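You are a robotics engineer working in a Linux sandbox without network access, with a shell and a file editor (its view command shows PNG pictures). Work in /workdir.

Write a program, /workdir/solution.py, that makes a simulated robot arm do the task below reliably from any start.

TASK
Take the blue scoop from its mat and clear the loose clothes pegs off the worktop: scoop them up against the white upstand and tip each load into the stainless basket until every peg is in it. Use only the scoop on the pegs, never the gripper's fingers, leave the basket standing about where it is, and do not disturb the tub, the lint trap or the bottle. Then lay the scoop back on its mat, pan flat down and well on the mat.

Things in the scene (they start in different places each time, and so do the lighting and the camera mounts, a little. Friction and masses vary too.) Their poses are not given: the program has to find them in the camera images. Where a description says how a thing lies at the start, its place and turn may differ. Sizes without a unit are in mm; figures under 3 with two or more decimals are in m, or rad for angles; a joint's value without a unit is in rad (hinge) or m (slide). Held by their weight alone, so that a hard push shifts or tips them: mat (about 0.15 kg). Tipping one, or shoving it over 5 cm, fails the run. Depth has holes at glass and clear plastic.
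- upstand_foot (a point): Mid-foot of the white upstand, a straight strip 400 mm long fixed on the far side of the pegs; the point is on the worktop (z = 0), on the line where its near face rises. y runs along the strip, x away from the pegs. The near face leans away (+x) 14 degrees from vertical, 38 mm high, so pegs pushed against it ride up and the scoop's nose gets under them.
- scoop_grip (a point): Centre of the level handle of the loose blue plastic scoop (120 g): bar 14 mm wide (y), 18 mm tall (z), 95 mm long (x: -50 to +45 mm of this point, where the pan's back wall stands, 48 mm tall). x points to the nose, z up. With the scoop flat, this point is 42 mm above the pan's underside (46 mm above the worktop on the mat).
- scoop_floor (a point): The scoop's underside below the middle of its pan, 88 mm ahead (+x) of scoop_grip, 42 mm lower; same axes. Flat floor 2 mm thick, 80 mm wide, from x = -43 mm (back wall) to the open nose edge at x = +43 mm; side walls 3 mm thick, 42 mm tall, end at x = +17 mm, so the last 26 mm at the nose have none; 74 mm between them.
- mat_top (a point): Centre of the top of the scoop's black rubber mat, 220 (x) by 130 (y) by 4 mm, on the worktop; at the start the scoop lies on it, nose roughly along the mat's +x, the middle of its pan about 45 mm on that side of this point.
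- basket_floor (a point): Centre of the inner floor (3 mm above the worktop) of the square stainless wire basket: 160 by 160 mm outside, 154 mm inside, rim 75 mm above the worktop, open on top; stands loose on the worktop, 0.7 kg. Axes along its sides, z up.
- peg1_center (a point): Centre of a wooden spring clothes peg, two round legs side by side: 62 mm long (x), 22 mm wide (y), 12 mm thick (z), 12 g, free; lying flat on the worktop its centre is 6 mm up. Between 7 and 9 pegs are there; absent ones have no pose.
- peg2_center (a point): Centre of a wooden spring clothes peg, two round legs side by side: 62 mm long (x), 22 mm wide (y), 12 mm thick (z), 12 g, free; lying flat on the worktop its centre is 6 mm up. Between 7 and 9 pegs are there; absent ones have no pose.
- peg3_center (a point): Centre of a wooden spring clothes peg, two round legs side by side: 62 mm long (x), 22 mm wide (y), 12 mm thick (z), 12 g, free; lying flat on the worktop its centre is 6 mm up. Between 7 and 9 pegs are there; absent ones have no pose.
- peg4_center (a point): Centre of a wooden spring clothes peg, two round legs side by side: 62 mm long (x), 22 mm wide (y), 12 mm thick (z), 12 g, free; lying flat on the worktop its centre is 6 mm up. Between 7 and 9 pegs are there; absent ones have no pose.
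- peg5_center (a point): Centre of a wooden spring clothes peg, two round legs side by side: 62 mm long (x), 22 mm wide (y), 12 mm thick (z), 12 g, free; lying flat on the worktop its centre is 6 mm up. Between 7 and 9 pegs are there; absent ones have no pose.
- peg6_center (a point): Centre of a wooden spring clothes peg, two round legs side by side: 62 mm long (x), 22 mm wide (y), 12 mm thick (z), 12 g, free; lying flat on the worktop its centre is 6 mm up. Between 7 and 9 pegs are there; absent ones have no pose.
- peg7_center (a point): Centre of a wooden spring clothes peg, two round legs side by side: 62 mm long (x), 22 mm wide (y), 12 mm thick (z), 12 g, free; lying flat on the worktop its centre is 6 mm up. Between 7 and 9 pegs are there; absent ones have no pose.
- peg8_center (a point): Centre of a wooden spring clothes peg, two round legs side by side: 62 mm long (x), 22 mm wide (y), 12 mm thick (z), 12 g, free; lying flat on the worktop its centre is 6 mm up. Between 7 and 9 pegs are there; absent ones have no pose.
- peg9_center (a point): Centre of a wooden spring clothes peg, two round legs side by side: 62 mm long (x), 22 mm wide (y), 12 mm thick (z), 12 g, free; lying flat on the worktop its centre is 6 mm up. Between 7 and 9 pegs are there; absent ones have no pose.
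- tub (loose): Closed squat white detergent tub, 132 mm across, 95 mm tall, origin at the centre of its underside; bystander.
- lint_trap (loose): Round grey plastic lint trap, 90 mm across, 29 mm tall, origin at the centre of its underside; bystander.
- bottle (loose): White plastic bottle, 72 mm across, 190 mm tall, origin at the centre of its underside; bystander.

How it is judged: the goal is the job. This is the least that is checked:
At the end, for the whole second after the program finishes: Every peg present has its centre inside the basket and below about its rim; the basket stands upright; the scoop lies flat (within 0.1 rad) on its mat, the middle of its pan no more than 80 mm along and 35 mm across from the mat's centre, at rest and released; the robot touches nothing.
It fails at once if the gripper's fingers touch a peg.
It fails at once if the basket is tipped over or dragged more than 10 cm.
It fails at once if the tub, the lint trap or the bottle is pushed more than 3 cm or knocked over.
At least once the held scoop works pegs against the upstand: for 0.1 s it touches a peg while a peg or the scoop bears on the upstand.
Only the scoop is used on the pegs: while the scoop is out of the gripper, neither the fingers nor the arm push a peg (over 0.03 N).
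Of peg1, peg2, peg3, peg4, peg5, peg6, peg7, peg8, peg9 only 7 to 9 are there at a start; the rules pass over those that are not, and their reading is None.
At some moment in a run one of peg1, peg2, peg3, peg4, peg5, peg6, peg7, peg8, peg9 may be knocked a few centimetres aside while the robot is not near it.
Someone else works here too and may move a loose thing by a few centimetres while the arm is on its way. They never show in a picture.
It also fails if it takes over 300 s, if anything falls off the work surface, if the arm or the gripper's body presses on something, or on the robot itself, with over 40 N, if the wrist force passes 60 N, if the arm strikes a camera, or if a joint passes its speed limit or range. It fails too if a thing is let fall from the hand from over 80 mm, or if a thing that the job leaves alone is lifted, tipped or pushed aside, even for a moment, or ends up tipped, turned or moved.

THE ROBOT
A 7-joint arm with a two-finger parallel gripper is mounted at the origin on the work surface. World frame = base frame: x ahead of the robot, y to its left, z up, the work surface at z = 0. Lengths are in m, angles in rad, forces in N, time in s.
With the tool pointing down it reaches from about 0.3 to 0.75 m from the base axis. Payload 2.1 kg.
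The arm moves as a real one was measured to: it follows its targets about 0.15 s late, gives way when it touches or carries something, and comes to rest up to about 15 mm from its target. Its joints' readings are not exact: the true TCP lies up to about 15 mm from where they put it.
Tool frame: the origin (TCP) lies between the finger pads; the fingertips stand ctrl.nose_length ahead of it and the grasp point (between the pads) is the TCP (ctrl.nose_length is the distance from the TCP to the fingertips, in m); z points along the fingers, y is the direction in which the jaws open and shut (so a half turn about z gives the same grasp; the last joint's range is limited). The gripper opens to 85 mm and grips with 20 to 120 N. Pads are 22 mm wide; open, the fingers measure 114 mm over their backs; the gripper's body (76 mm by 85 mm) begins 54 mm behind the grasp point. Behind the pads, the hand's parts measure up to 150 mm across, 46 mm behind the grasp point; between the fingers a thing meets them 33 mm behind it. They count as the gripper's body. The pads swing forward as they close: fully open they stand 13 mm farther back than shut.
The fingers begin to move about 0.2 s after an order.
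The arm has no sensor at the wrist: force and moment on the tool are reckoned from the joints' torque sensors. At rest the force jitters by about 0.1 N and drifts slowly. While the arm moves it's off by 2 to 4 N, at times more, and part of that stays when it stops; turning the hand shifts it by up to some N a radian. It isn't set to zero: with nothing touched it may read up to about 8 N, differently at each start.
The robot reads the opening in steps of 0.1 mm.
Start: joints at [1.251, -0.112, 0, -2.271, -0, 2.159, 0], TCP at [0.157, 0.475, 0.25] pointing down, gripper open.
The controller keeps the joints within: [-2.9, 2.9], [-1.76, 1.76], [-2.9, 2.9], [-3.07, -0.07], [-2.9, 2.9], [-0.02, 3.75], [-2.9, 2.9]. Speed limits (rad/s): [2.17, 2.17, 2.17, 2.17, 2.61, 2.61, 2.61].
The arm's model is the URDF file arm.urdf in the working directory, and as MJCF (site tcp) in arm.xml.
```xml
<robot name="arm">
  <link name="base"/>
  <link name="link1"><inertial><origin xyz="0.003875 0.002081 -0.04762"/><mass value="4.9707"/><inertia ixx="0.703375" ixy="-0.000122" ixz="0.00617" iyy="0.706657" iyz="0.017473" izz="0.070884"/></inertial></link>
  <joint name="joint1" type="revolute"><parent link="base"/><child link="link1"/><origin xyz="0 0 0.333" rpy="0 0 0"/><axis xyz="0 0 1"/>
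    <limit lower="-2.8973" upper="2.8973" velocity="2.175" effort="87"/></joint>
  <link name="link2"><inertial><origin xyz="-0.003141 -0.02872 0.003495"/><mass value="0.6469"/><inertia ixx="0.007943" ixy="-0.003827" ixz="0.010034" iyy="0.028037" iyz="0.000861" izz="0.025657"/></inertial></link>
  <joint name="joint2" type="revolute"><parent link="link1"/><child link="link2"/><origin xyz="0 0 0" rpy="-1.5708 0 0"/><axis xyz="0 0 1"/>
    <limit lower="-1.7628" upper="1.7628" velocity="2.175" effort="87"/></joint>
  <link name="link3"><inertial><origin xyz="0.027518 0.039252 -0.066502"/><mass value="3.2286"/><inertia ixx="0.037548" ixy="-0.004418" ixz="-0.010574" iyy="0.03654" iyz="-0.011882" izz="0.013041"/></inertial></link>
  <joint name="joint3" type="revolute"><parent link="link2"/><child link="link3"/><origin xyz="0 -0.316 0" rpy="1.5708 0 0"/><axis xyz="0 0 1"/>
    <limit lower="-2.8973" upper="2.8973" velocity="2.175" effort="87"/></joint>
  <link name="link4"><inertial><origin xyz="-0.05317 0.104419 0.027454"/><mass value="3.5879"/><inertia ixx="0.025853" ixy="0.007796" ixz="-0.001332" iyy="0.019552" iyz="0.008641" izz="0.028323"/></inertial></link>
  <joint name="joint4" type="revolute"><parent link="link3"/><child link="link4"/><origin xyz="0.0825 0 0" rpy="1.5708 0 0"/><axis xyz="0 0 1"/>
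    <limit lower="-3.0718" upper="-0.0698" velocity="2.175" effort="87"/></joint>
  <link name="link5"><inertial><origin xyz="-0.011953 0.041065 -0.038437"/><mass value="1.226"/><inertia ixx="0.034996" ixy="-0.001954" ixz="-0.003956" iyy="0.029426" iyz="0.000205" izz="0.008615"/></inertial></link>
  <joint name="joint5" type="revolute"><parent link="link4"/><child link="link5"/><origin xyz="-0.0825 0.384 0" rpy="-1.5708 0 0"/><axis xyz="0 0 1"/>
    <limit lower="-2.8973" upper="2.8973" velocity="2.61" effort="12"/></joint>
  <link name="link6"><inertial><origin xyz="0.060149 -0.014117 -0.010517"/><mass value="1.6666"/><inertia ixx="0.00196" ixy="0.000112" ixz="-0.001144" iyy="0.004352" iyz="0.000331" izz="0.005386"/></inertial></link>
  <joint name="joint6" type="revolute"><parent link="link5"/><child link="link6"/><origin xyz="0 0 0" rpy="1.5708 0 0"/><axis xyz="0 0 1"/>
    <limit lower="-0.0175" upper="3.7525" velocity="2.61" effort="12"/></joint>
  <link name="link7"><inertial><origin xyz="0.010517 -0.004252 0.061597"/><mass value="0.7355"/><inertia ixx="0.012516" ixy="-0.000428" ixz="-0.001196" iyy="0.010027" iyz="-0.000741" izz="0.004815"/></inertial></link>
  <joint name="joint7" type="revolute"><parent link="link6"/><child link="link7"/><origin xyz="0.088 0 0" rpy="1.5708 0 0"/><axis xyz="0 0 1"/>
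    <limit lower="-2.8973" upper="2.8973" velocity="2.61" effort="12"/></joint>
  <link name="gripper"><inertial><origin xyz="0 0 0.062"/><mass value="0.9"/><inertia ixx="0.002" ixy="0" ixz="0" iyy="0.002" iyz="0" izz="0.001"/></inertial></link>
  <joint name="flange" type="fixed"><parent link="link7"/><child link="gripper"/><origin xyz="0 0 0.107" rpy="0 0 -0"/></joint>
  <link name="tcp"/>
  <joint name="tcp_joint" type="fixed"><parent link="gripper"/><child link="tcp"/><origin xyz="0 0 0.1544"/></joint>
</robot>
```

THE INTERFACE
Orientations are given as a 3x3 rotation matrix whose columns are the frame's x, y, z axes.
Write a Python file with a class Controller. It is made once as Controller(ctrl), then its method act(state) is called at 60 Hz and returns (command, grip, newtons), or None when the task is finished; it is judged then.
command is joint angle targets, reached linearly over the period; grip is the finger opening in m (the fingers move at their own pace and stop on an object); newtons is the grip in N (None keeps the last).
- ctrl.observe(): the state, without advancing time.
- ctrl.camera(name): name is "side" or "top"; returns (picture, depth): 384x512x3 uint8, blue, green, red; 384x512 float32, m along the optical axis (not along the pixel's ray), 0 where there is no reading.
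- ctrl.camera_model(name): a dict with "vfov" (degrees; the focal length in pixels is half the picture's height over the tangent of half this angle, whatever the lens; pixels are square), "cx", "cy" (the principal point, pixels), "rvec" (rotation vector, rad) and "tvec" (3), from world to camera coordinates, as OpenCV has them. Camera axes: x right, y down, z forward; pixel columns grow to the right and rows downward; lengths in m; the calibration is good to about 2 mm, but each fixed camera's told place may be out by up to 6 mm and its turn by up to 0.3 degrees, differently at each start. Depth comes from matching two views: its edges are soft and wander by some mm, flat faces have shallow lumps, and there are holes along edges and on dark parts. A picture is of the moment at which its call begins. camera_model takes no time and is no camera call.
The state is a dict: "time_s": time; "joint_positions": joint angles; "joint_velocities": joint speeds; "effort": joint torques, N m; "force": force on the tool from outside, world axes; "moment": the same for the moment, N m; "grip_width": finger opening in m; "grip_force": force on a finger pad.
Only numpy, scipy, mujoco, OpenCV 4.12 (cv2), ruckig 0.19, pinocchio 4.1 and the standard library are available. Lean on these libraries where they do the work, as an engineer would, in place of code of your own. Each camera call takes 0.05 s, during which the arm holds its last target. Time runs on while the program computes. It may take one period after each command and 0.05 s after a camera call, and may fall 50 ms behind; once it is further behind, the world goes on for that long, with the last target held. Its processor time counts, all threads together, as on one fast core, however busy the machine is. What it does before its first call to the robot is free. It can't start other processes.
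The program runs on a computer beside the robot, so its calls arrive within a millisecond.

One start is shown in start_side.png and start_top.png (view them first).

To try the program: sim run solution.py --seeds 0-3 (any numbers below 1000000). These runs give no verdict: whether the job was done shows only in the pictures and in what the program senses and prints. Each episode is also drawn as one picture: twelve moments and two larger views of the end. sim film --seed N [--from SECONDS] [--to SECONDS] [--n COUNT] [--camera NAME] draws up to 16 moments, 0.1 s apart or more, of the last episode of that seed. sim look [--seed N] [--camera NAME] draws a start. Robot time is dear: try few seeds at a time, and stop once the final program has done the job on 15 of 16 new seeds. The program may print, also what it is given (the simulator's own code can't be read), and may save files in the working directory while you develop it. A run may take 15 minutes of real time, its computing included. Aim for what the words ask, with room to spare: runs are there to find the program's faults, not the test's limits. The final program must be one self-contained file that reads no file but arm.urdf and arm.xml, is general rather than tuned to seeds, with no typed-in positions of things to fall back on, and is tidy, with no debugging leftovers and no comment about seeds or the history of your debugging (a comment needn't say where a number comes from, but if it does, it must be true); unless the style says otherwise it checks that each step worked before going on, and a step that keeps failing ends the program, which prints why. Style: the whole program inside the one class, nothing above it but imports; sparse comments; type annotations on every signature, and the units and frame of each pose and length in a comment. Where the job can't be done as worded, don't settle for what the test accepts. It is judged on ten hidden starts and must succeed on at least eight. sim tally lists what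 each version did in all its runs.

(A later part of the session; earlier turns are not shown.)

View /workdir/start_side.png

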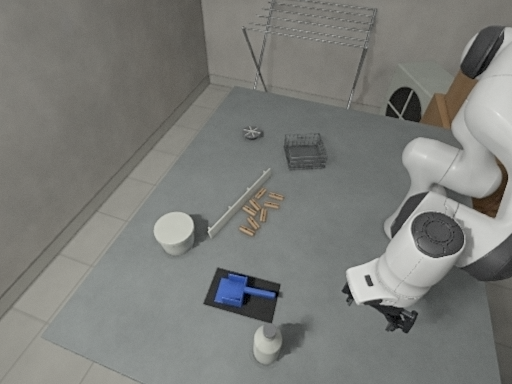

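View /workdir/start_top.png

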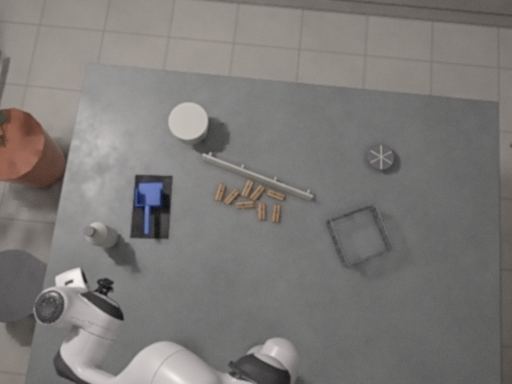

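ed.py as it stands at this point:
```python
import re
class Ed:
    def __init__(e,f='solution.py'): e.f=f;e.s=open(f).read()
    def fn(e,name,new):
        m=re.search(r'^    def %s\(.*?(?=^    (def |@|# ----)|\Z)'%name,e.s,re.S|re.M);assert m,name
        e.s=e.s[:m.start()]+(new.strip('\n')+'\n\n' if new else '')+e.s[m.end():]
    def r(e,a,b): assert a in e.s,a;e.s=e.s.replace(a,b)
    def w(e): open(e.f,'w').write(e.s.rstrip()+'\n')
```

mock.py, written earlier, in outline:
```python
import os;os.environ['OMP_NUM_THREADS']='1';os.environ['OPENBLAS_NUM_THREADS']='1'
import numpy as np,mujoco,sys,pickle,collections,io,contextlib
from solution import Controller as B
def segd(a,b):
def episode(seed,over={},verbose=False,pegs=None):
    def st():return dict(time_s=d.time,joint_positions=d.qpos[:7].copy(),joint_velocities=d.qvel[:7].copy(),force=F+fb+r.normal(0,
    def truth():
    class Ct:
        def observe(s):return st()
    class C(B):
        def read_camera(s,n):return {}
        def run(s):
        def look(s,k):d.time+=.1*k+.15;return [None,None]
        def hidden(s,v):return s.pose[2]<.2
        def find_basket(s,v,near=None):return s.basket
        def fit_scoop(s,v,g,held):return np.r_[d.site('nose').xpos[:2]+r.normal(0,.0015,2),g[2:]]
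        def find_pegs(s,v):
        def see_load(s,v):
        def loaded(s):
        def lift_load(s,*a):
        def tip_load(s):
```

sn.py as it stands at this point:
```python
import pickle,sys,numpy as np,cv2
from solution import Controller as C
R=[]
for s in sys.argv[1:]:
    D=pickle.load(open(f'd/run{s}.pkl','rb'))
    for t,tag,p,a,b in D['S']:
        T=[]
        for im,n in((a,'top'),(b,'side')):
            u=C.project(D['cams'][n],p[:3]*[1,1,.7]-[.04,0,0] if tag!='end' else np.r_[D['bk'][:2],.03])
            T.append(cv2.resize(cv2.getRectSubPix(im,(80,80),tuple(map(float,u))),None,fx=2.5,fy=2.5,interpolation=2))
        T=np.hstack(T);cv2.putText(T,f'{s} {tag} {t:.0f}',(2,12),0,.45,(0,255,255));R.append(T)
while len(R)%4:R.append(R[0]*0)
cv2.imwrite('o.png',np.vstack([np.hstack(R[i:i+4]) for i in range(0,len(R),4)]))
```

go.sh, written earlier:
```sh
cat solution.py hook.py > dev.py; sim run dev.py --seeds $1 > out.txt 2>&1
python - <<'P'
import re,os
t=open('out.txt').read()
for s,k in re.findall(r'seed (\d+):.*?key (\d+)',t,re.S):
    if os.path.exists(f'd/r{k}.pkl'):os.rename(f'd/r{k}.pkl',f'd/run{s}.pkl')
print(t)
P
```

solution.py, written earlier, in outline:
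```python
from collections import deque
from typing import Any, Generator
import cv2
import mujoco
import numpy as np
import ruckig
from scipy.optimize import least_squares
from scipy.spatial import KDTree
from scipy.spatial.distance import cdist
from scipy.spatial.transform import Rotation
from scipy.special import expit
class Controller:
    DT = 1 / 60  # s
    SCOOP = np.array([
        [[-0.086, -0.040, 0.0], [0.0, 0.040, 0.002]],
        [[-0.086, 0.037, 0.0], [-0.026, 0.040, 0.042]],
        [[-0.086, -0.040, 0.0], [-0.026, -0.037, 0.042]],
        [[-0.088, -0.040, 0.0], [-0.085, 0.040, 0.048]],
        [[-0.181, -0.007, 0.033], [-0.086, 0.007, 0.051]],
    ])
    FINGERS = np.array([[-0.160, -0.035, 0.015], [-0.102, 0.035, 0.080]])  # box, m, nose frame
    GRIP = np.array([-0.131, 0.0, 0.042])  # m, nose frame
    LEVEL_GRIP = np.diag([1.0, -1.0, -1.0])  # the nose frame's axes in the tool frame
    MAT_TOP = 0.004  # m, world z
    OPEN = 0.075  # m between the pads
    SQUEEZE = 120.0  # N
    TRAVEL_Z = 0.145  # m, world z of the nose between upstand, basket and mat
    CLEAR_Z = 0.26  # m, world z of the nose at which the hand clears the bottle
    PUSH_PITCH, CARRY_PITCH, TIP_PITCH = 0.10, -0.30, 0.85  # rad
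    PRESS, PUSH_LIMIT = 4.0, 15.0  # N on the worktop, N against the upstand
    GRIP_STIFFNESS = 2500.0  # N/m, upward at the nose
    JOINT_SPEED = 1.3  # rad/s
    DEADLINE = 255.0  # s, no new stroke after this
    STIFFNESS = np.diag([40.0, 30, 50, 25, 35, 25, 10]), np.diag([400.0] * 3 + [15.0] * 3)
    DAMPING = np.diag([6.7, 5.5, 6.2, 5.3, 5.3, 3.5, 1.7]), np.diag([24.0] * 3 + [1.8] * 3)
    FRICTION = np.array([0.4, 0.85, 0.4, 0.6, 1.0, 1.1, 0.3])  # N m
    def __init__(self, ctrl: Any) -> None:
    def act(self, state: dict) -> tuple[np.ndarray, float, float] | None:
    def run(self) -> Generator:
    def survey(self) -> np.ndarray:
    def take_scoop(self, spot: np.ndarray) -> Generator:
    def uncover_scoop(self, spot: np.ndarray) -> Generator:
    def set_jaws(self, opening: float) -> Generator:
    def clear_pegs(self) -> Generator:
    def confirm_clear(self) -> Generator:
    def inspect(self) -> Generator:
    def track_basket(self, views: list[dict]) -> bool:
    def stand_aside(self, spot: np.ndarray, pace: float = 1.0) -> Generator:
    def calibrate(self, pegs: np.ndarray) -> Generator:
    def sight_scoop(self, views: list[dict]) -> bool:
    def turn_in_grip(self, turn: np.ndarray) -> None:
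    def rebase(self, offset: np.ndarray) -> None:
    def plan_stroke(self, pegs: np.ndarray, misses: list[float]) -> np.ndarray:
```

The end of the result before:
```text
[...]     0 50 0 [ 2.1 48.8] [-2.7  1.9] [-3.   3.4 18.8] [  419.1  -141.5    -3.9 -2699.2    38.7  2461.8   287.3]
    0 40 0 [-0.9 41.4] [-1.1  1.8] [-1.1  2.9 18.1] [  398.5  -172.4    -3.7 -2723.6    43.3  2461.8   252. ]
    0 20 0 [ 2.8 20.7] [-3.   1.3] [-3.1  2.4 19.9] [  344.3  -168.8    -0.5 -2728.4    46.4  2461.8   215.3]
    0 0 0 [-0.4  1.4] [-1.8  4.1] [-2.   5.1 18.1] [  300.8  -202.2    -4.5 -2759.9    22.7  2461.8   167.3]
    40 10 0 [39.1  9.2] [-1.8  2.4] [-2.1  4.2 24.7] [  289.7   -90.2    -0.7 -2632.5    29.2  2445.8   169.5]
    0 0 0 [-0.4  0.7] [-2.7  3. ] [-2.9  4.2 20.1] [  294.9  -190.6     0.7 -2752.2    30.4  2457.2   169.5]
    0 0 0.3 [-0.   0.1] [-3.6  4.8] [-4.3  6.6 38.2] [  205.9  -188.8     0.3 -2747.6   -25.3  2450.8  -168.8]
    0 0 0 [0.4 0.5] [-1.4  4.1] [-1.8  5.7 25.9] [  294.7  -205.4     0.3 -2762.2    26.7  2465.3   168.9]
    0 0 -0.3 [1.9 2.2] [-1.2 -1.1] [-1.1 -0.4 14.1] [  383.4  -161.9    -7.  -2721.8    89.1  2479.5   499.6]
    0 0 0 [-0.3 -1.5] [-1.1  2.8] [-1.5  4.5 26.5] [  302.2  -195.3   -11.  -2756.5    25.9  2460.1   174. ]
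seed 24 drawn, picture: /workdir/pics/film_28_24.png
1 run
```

```bash
cd /workdir; cat > e7.py <<'E'
from ed import *
e=Ed()
a=e.s.index('        starts = np.c_[rear - 0.018');b=e.s.index('    def touch_down')
e.s=e.s[:a]+'''        best, top = None, -np.inf
        for index in np.flatnonzero(off.min(axis=1) < 0.037):
            for skew in (0.0, 0.25, -0.25, 0.5, -0.5):  # rad, swings the handle away from the basket
                if score[index] - abs(skew) <= top:
                    break
                nose = np.array([rear[index] - 0.018 - 0.04 * abs(skew), lanes[index, 0]])
                track = [self.lane_spot(nose * [share, 1], skew) for share in (1.0, 0.8, 0.6, 0.4, 0.2, 0.0)]
                value = score[index] - abs(skew) - 150 * max(0.015 - min(map(self.basket_clearance, track)), 0.0)
                if value > top:
                    best, top = track[0], value
        return best

    def lane_spot(self, nose: np.ndarray, skew: float) -> np.ndarray:
        """The spot for a nose xy (m) and skew (rad) in the upstand frame; the skew fades out towards the foot."""
        most = 7.0 * max(-nose[0] - 0.015, 0.0)
        return np.r_[self.out_of(self.upstand, nose), self.upstand[2] + np.clip(skew, -most, most)]

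    def basket_clearance(self, spot: np.ndarray) -> float:
        """The room (m) between the basket and the flanks of pan and fingers with the nose at a spot."""
        flanks = np.mgrid[-0.15:0.001:0.015, -0.04:0.041:0.08].reshape(2, -1).T  # m, nose frame
        return abs(self.into(self.basket, self.out_of(spot, flanks))).max(axis=1).min() - 0.08

'''+e.s[b:]
e.r('''np.array([np.cos(self.pose[3]), np.sin(self.pose[3]), 0, 0, 0, 0])''','''np.array([np.cos(self.upstand[2]), np.sin(self.upstand[2])])''')
e.r('(self.pose - nose) @ ahead','(self.pose - nose)[:2] @ ahead');e.r('-force @ ahead[:3]','-force[:2] @ ahead')
e.r('''            pose = self.roomy(self.varied(pitch=self.PUSH_PITCH) + ahead * speed * self.DT)
''','''            goal = self.into(self.upstand, self.pose[:2] + ahead * speed * self.DT)  # m, upstand frame
            spot = self.lane_spot(goal, self.pose[3] - self.upstand[2])
            pose = self.roomy(self.pose_at(spot, self.pose[2], self.PUSH_PITCH))
''')
a=e.s.index('        side = -0.04 * np.sign');b=e.s.index('        touch, _ = yield')
e.s=e.s[:a]+'''        spots = [self.lane_spot(np.array([back, y]), 0.0) for y in (0.0, 0.04, -0.04, 0.08, -0.08)]
        from_mat = [(abs(self.into(self.mat, spot[:2])) - [0.15, 0.105]).max() for spot in spots]  # m
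        room = [min(self.basket_clearance(spot), gap, 0.05) for spot, gap in zip(spots, from_mat)]  # m
        if not (yield from self.lower_to(spots[np.argmax(room)], 0.03)):
            raise RuntimeError("something is in the way in front of the pegs")
'''+e.s[b:]
e.r('''        over, low = (self.roomy(self.pose_at(start, z, self.PUSH_PITCH)) for z in (max(self.pose[2], 0.1), 0.014))
        if not (yield from self.move(over, low, guard=14.0)):
''','''        if not (yield from self.lower_to(start, 0.014)):
''')
e.r('''        yield from self.slide(0.0, free)
''','''        if touch > 0.007:  # m: the scoop has come down on a peg
            yield from self.move(self.raised())
            return
        yield from self.slide(0.0, free)
''')
e.r('''    def touch_down(''','''    def lower_to(self, spot: np.ndarray, z: float) -> Generator:
        """Brings the nose over a spot and down to a world z (m); returns False if it meets something."""
        poses = [self.roomy(self.pose_at(spot, height, self.PUSH_PITCH)) for height in (self.pose[2], z)]
        return (yield from self.move(*poses, guard=14.0))

    def touch_down(''')
e.r('''        shift_at_pegs = self.shift.copy()  # m, world
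''','');e.r('''            self.rebase(shift_at_pegs - self.shift)
''','')
e.r('''            views = self.look(3)
            self.sight_scoop(views)
            if not self.track_basket(views):''','''            if not self.track_basket(self.look(3)):''')
e.r('''        yield from self.hold(0.1)
        self.track_mat(self.look(2))
''','''        yield from self.hold(0.4)
        views = self.look(2)
        self.sight_scoop(views)
        self.track_mat(views)
''')
e.fn('move','''
    def move(self, *goals: np.ndarray, pace: float = 1.0, guard: float = np.inf) -> Generator:
        """Moves through poses; stops and returns False if the force changes by more than guard (N)."""
        poses = np.vstack([self.pose, self.trajectory(goals, pace)])
        joints = self.joint_path(poses[::6])
        if joints is None:
            raise RuntimeError(f"the way to pose {goals[-1].round(2)} is out of reach")
        stretch = max(abs(np.diff(joints, axis=0)).max() / (6 * self.DT) / self.JOINT_SPEED, 1.0)
        path = CubicSpline(np.linspace(0, 1, len(poses)), poses)
        free = self.force
        for pose in path(np.linspace(0, 1, round(stretch * len(poses)))[1:]):
            yield self.servo(pose)
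            if np.linalg.norm(self.force - free) > guard:
                return False
        return True
''')
e.r('from scipy.optimize','from scipy.interpolate import CubicSpline\nfrom scipy.optimize')
e.w()
e=Ed('mock.py');e.r("(l[0]<-.13 and abs(l[1])>.28):break","(l[0]<-.13 and abs(l[1])>.28):break\n    if seed>=2000:up=np.array([.68,r.uniform(-.03,.03),r.uniform(-.1,.1)]);bk=np.r_[B.out_of(up,np.array([-.22,r.choice([-1,1])*r.uniform(.2,.24)])),up[2]+r.uniform(-.3,.3)]");e.w()
E
python e7.py; python -c "
from mock import *
R=batch(range(2000,2032))
R=batch(range(1000,1016))"; for s in 42 44-45 21; do bash go.sh $s | grep -v -E 'loaded True|key|turn'; done; python sn.py 42 44 45 21
```

View /workdir/o.png

```text
{} {'jam': 0.06, 'strokes': 4.88, 'empty': 0.06, 'spill': 0.0, 'left': 0.38, 'fail': 0.31, 't': 116.65, 'finger': 0.06} tmax 154 F 98 v 1.36
   FAIL 2000 Stopped: six strokes in a row came up empty, 1 left on the worktop 128 pegs [[-60, 135, 31]] spill 0
   FAIL 2001 Stopped: six strokes in a row came up empty, 1 left on the worktop 107 pegs [[-29, -120, 32]] spill 0
   FAIL 2002 Stopped: six strokes in a row came up empty, 1 left on the worktop 132 pegs [[-42, -113, 176]] spill 0
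   FAIL 2003 Stopped: six strokes in a row came up empty, 1 left on the worktop 109 pegs [[-12, -151, 84]] spill 0
   FAIL 2004 Stopped: six strokes in a row came up empty, 1 left on the worktop 149 pegs [[-63, 163, 53]] spill 0
   FAIL 2005 No peg is left on the worktop or in the scoop. 109 pegs [] spill 0
   FAIL 2011 Stopped: six strokes in a row came up empty, 1 left on the worktop 154 pegs [[-30, -137, 6]] spill 0
   FAIL 2015 Stopped: six strokes in a row came up empty, 1 left on the worktop 150 pegs [[-33, 156, 40]] spill 0
   FAIL 2016 Stopped: six strokes in a row came up empty, 2 left on the worktop 106 pegs [[-36, 96, 33], [-91, 112, 37]] spill 0
   FAIL 2017 No peg is left on the worktop or in the scoop. 146 pegs [] spill 0
   FAIL 2021 Stopped: six strokes in a row came up empty, 2 left on the worktop 87 pegs [[-93, -104, 24], [-27, -107, 119]] spill 0
   FAIL 2028 Stopped: six strokes in a row came up empty, 1 left on the worktop 110 pegs [[-32, -126, 10]] spill 0
{} {'jam': 0.12, 'strokes': 4.88, 'empty': 0.06, 'spill': 0.0, 'left': 0.0, 'fail': 0.0, 't': 112.18} tmax 152 F 22 v 1.41
seed 42: ran (171.24 s, 4.31 s of it while the program computed)
  peaks (forces smoothed over 0.04 s; joint_speed as a share of its limit): {'wrist_N': 31.07, 'joint_speed': 0.58}; upsets: ['peg4 knocked at 36.6 s']
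  printed:
    0.0 basket [ 0.488 -0.254  1.35 ]
    0.0 mat [0.456 0.414 0.18 ]
    0.0 scoop [0.384 0.397 3.454]
    6.9 scoop [0.383 0.397 3.445]
    9.6 sight [-0.002  0.001  0.     0.     0.     0.   ] shift [0. 0. 0.]
    12.9 pegs 8 [[-89, 107, 16], [-77, 67, 8], [-87, -53, 166], [-91, 12, 83], [-38, 24, 173], [-40, -14, 158], [-20, 93, 106], [-32, -69, 106]]
    21.0 sight [-0.011  0.001  0.     0.     0.     0.   ] shift [ 0.     0.    -0.002]
    22.2 stroke [-0.138  0.094] 0.0
    28.9   push gap 0.005
    31.0   push gap 0.005
    40.9 aside
    43.2 pegs 6 [[-87, -55, 166], [-33, -19, 173], [-78, -13, 91], [-47, 158, 31], [-36, 24, 1], [-32, -69, 106]]
    43.2 stroke [-0.095  0.158] 0.0
    51.1   push gap -0.002
    60.8 aside
    63.1 pegs 6 [[-87, -55, 166], [-33, -19, 173], [-78, -13, 91], [-36, 24, 1], [-21, 137, 91], [-32, -69, 106]]
    63.1 stroke [-0.05   0.138] 0.0
    70.3   push gap -0.001
    79.9 aside
    82.2 pegs 5 [[-87, -55, 166], [-33, -19, 173], [-78, -13, 91], [-36, 24, 1], [-32, -69, 106]]
    82.2 stroke [-0.108  0.038] 0.0
    90.1   push gap -0.002
    99.4 aside
    101.7 pegs 3 [[-36, -63, 106], [-87, -55, 166], [-53, -18, 1]]
    101.7 stroke [-0.146 -0.042] -0.25
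    109.8   push gap -0.001
    118.8 aside
    121.4 pegs 1 [[-43, -114, 143]]
    121.4 stroke [-0.101 -0.11 ] -0.25
    123.9 GUARD clear_pegs/stroke/lower_to/move [ 0.565 -0.177  0.041 -0.136  0.1    0.   ]
    125.2   loaded False
    125.2 aside
    127.2 pegs 1 [[-43, -114, 143]]
    127.2 stroke [-0.101 -0.106] -0.25
    129.7 GUARD clear_pegs/stroke/lower_to/move [ 0.564 -0.173  0.041 -0.136  0.1    0.   ]
    131.0   loaded False
    131.0 aside
    133.1 pegs 1 [[-43, -114, 143]]
    133.1 stroke [-0.101 -0.078] -0.25
    135.6 GUARD clear_pegs/stroke/lower_to/move [ 0.561 -0.145  0.038 -0.136  0.1    0.   ]
    136.9   loaded False
    136.9 aside
    139.0 pegs 1 [[-43, -114, 143]]
    139.0 stroke [-0.101 -0.114] -0.25
    141.4 GUARD clear_pegs/stroke/lower_to/move [ 0.565 -0.18   0.038 -0.136  0.1    0.   ]
    142.8   loaded False
    142.8 aside
    144.8 pegs 1 [[-43, -114, 143]]
    144.8 stroke [-0.101 -0.118] -0.25
    147.2 GUARD clear_pegs/stroke/lower_to/move [ 0.566 -0.184  0.038 -0.136  0.1    0.   ]
    148.6   loaded False
    148.6 aside
    150.6 pegs 1 [[-43, -114, 143]]
    150.6 stroke [-0.101 -0.104] -0.25
    153.0 GUARD clear_pegs/stroke/lower_to/move [ 0.564 -0.171  0.035 -0.136  0.1    0.   ]
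    154.4   loaded False
    154.4 aside
    156.4 pegs 1 [[-43, -114, 143]]
    Giving up on the pegs: six strokes in a row came up empty, 1 left on the worktop
    161.2 sight [ 0.013 -0.009  0.     0.     0.     0.   ] shift [-0.011  0.001 -0.002]
    161.2 mat [0.452 0.414 0.12 ]
    168.6 scoop [0.527 0.426 0.118]
    168.6 mat [0.456 0.414 0.18 ]
    The scoop is back on its mat.
    168.6 END pegs 1 pan on mat [0.029 0.002]
seed 42 drawn, picture: /workdir/pics/film_29_42.png
1 run

seed 44: ran (131.59 s, 2.94 s of it while the program computed)
  peaks (forces smoothed over 0.04 s; joint_speed as a share of its limit): {'wrist_N': 11.34, 'joint_speed': 0.52}; upsets: ['peg7 knocked at 53.7 s']
  printed:
    0.0 basket [ 0.448 -0.266  1.2  ]
    0.0 mat [0.54 0.37 2.88]
    0.0 scoop [ 0.633  0.344 -0.336]
    5.2 scoop [ 0.634  0.343 -0.339]
    7.9 sight [0.001 0.001 0.    0.    0.    0.   ] shift [0. 0. 0.]
    11.1 pegs 9 [[-87, 107, 160], [-86, 64, 10], [-82, -51, 168], [-81, -105, 18], [-33, -72, 93], [-93, 4, 78], [-35, -13, 10], [-40, 19, 160], [-28, 78, 108]]
    17.9 sight [-0.005  0.002  0.     0.     0.     0.   ] shift [0.    0.    0.002]
    19.2 stroke [-0.135  0.004] 0.0
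    25.2   push gap 0.002
    34.8 aside
    37.2 pegs 6 [[-85, 66, 18], [-89, 107, 160], [-82, -51, 175], [-81, -105, 18], [-33, -72, 93], [-27, 80, 108]]
    37.2 stroke [-0.138  0.108] 0.0
    45.5   push gap 0.002
    55.0 aside
    57.5 pegs 4 [[-72, 51, 3], [-82, -51, 175], [-81, -105, 18], [-33, -72, 93]]
    57.5 stroke [-0.121  0.05 ] 0.0
    65.4   push gap 0.001
    74.8 aside
    77.2 pegs 3 [[-82, -53, 168], [-79, -105, 18], [-33, -72, 93]]
    77.2 stroke [-0.142 -0.04 ] -0.25
    85.2   push gap 0.002
    94.7 aside
    97.1 pegs 2 [[-81, -107, 10], [-25, -84, 123]]
    97.1 stroke [-0.151 -0.084] -0.5
    105.0   push gap 0.002
    114.5 aside
    116.9 pegs 0 []
    120.3   loaded False
    120.3 pegs 0 []
    No peg is left on the worktop or in the scoop.
    123.1 sight [ 0.002 -0.006  0.     0.     0.     0.   ] shift [-0.005  0.002  0.002]
    123.1 mat [0.54 0.37 2.82]
    129.2 scoop [ 0.613  0.341 -0.331]
    129.2 mat [0.54 0.37 2.88]
    The scoop is back on its mat.
    129.2 END pegs 0 pan on mat [-0.036  0.006]
seed 45: ran (115.38 s, 2.63 s of it while the program computed)
  peaks (forces smoothed over 0.04 s; joint_speed as a share of its limit): {'wrist_N': 10.96, 'joint_speed': 0.53}; upsets: ['peg1 knocked at 47.6 s']
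  printed:
    0.0 basket [0.564 0.314 0.8  ]
    0.0 mat [ 0.456 -0.246  0.06 ]
    0.0 scoop [ 0.378 -0.242 -3.042]
    7.4 scoop [ 0.378 -0.236 -3.05 ]
    10.1 sight [ 0.    -0.001  0.     0.     0.     0.   ] shift [0. 0. 0.]
    13.4 aside
    17.2 pegs 9 [[-93, -95, 5], [-86, -58, 163], [-104, 9, 103], [-94, 74, 5], [-81, 105, 178], [-48, 28, 163], [-40, -15, 170], [-24, -76, 65], [-23, 83, 73]]
    23.8 sight [-0.012  0.003  0.     0.     0.     0.   ] shift [ 0.     0.    -0.003]
    25.0 stroke [-0.144  0.086] 0.0
    31.4   push gap -0.001
    40.8 aside
    43.5 pegs 6 [[-93, -97, 5], [-88, -58, 163], [-104, 7, 103], [-48, 26, 163], [-38, -17, 170], [-25, -74, 73]]
    43.5 stroke [-0.142 -0.074] 0.0
    52.0   push gap -0.001
    62.4 pegs 5 [[-104, 9, 103], [-64, -124, 35], [-32, -149, 28], [-48, 28, 163], [-38, -13, 178]]
    62.4 stroke [-0.139  0.008] 0.0
    70.4   push gap -0.001
    80.0 aside
    82.8 pegs 2 [[-64, -124, 35], [-34, -151, 28]]
    82.8 stroke [-0.111 -0.152] 0.0
    90.1   push gap 0.000
    100.5 pegs 0 []
    103.8   loaded False
    103.8 pegs 0 []
    No peg is left on the worktop or in the scoop.
    106.5 sight [0.002 0.006 0.    0.    0.    0.   ] shift [-0.012  0.003 -0.003]
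    106.5 mat [ 0.456 -0.242  0.06 ]
    113.0 scoop [ 0.532 -0.238  0.059]
    113.0 mat [ 0.456 -0.246  0.06 ]
    The scoop is back on its mat.
    113.0 END pegs 0 pan on mat [0.034 0.004]
seed 44 drawn, picture: /workdir/pics/film_31_44.png
seed 45 drawn, picture: /workdir/pics/film_31_45.png
2 run

seed 21: ran (150.79 s, 3.62 s of it while the program computed)
  peaks (forces smoothed over 0.04 s; joint_speed as a share of its limit): {'wrist_N': 33.25, 'joint_speed': 0.52}; upsets: ['peg2 knocked at 44.6 s']
  printed:
    0.0 basket [0.412 0.254 1.35 ]
    0.0 mat [ 0.464 -0.242  2.88 ]
    0.0 scoop [ 0.391 -0.222 -3.271]
    7.5 scoop [ 0.39  -0.22  -3.283]
    10.1 sight [-0.    -0.001  0.     0.     0.     0.   ] shift [0. 0. 0.]
    13.4 pegs 7 [[-83, 62, 7], [-84, -60, 179], [-81, -109, 172], [-45, 20, 157], [-33, 86, 97], [-39, -25, 164], [-30, -77, 89]]
    21.6 sight [-0.017 -0.004  0.     0.     0.     0.   ] shift [ 0.     0.    -0.002]
    22.8 stroke [-0.133 -0.118] 0.0
    29.1   push gap -0.001
    38.7 aside
    41.1 pegs 6 [[-87, 61, 7], [-86, -60, 179], [-43, 20, 157], [-33, 86, 97], [-37, -19, 7], [-29, -79, 44]]
    41.1 stroke [-0.135 -0.08 ] 0.0
    49.5   push gap -0.001
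    59.1 aside
    61.5 pegs 4 [[-87, 61, 7], [-43, 20, 157], [-33, 86, 97], [-37, -19, 7]]
    61.5 stroke [-0.092 -0.018] 0.0
    68.9   push gap -0.000
    78.4 aside
    80.8 pegs 2 [[-35, 61, 74], [-83, 62, 7]]
    80.8 stroke [-0.142  0.058] 0.25
    88.9   push gap -0.000
    99.0 aside
    101.4 pegs 1 [[-51, 132, 52]]
    101.4 stroke [-0.104  0.132] 0.25
    103.8 GUARD clear_pegs/stroke/lower_to/move [0.503 0.187 0.044 0.521 0.1   0.   ]
    105.2   loaded False
    105.2 aside
    107.2 pegs 1 [[-51, 132, 52]]
    107.2 stroke [-0.114  0.128] 0.5
    109.7 GUARD clear_pegs/stroke/lower_to/move [0.494 0.181 0.038 0.771 0.1   0.   ]
    111.0   loaded False
    111.0 aside
    113.1 pegs 1 [[-51, 132, 52]]
    113.1 stroke [-0.104  0.134] 0.25
    115.5 GUARD clear_pegs/stroke/lower_to/move [0.502 0.189 0.041 0.521 0.1   0.   ]
    116.9   loaded False
    116.9 aside
    118.9 pegs 1 [[-51, 132, 52]]
    118.9 stroke [-0.104  0.096] 0.25
    121.5 GUARD clear_pegs/stroke/lower_to/move [0.512 0.153 0.032 0.521 0.1   0.   ]
    122.9   loaded False
    122.9 aside
    125.0 pegs 1 [[-51, 132, 52]]
    125.0 stroke [-0.104  0.136] 0.25
    127.5 GUARD clear_pegs/stroke/lower_to/move [0.502 0.191 0.038 0.521 0.1   0.   ]
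    128.8   loaded False
    128.8 aside
    130.9 pegs 1 [[-51, 132, 52]]
    130.9 stroke [-0.094  0.126] 0.0
    133.4 GUARD clear_pegs/stroke/lower_to/move [0.514 0.184 0.038 0.271 0.1   0.   ]
    134.7   loaded False
    134.7 aside
    136.8 pegs 1 [[-51, 132, 52]]
    Giving up on the pegs: six strokes in a row came up empty, 1 left on the worktop
    141.1 sight [0.016 0.003 0.    0.    0.    0.   ] shift [-0.017 -0.004 -0.002]
    141.1 mat [ 0.464 -0.242  2.88 ]
    148.2 scoop [ 0.533 -0.261 -0.266]
    148.2 mat [ 0.464 -0.242  2.88 ]
    The scoop is back on its mat.
    148.2 END pegs 1 pan on mat [-0.029 -0.   ]
seed 21 drawn, picture: /workdir/pics/film_32_21.png
1 run
```

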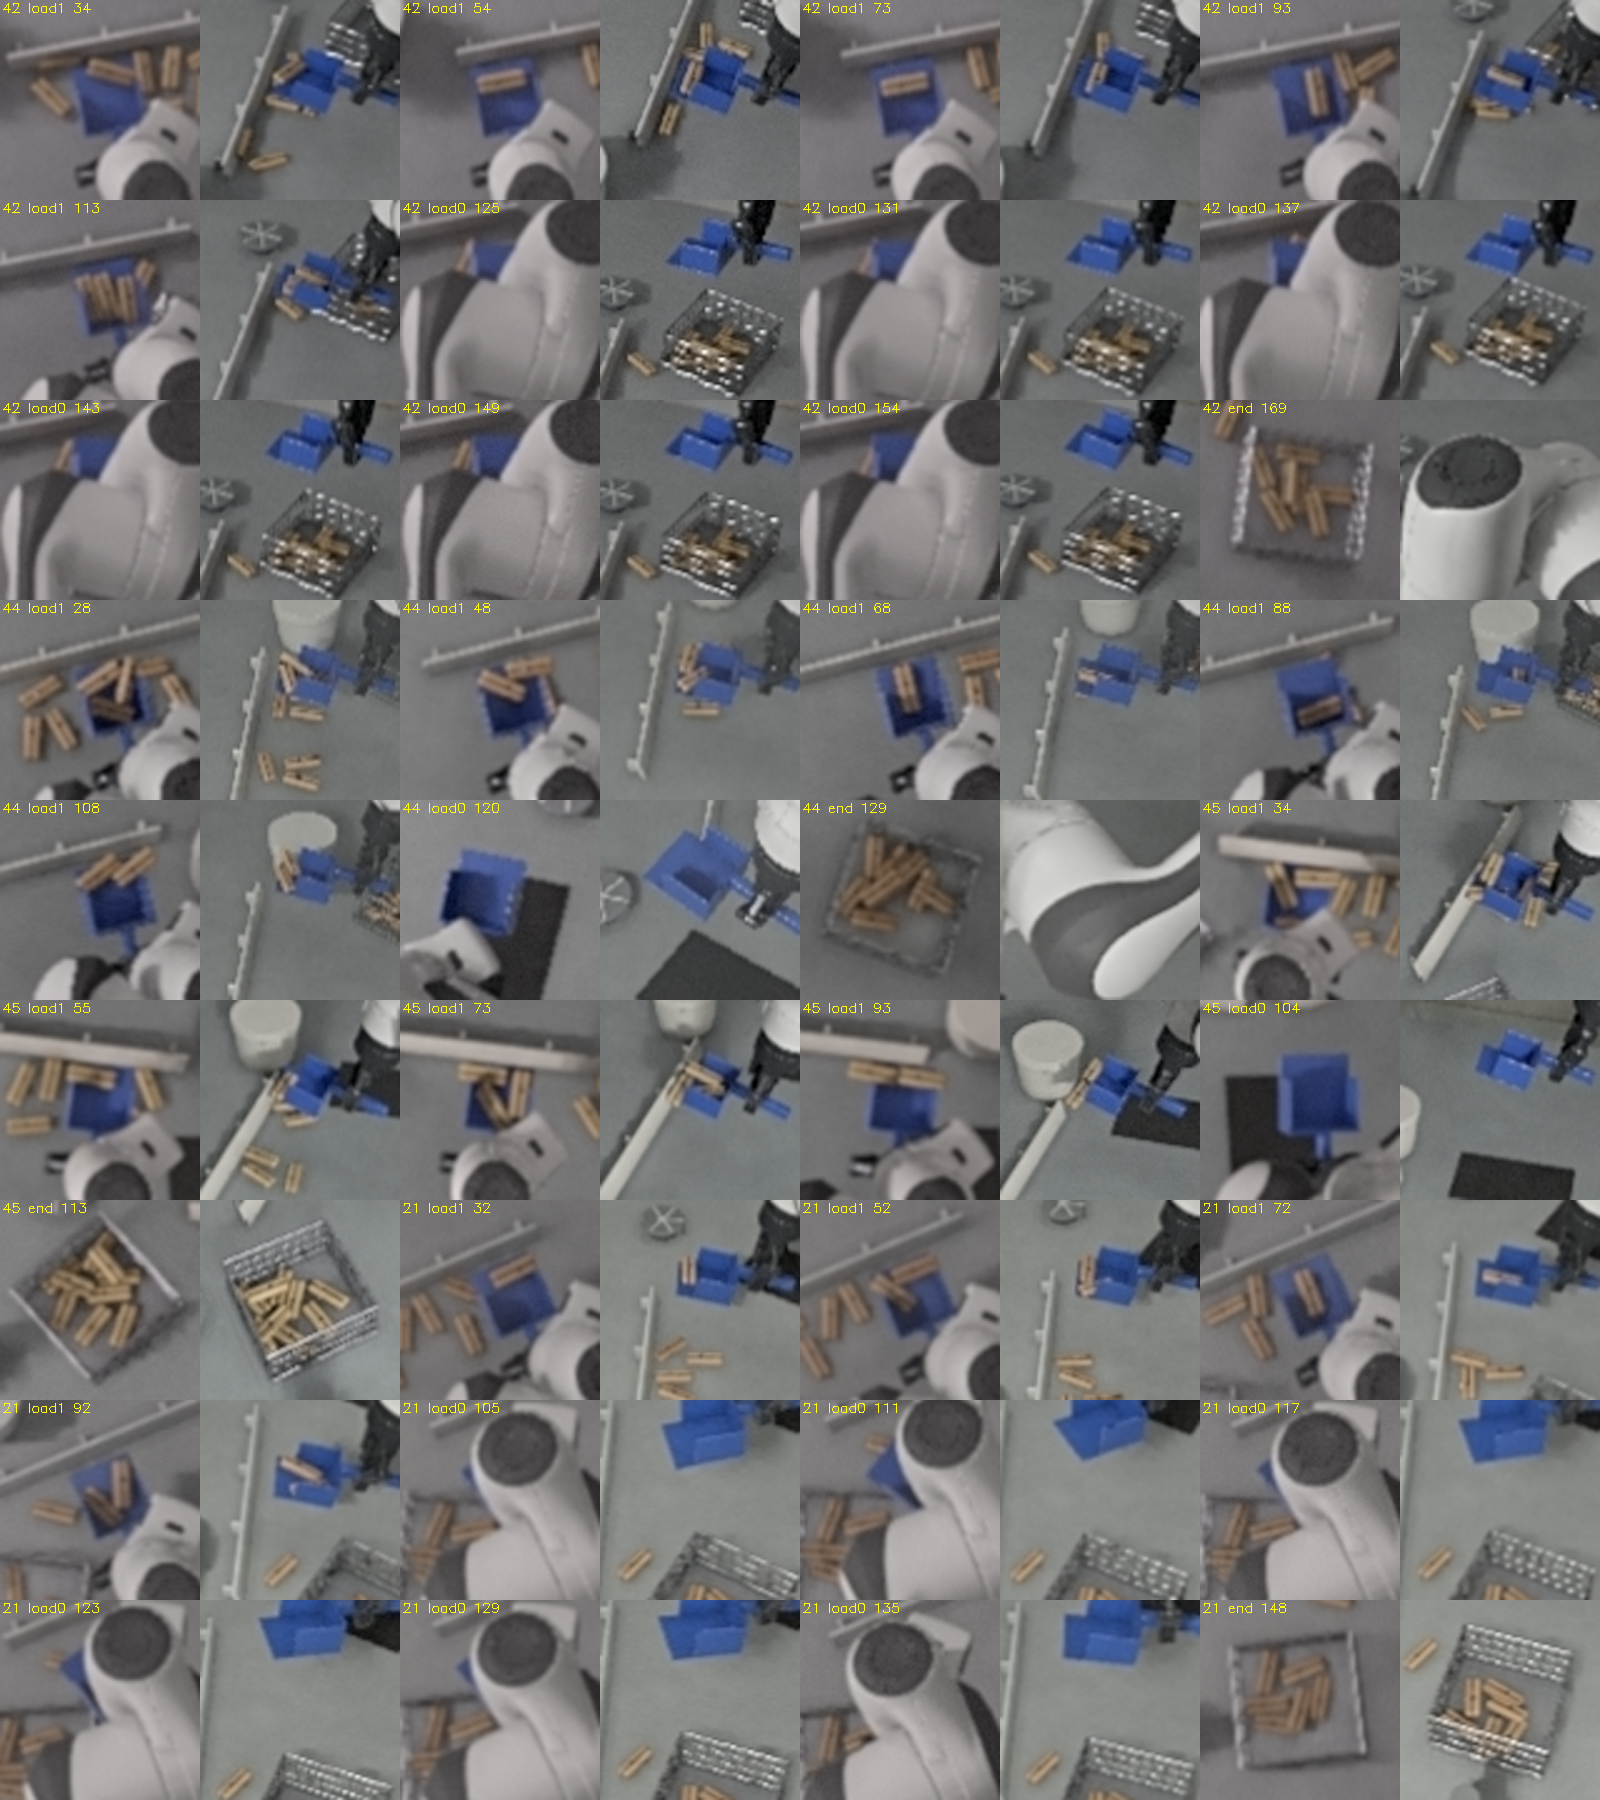

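```bash
cd /workdir; cat > pv.py <<'E'
import pickle,sys,numpy as np,cv2
from solution import Controller as C
c=C.__new__(C);R=[]
for s,i in((42,1),(42,2),(7,3),(5,3),(10,3)):
    D=pickle.load(open(f'd/run{s}.pkl','rb'));t,P,im,_=D['PG'][i];cam=D['cams']['top']
    b,g,r=cv2.split((im/cam['worktop']).astype('f4'));v=dict(camera=cam,light=(b+g+r)/3,wood=(r-b)/(cv2.GaussianBlur(r+b,(0,0),2.5)+.3),height=b*0)
    G=C.out_of(D['up'],np.stack(np.mgrid[-.14:.05:.001,-.22:.22:.001],-1))
    f=lambda a:cv2.applyColorMap(np.clip(c.plan_view(v,a,G,.007)*255,0,255).astype('u1'),cv2.COLORMAP_TURBO)
    R.append(np.hstack([c.plan_view(v,im,G,.007).astype('u1'),f(v['wood']/.2),f(c.peg_cover(v))]))
cv2.imwrite('o.png',np.vstack(R))
E
python pv.py
```

View /workdir/o.png

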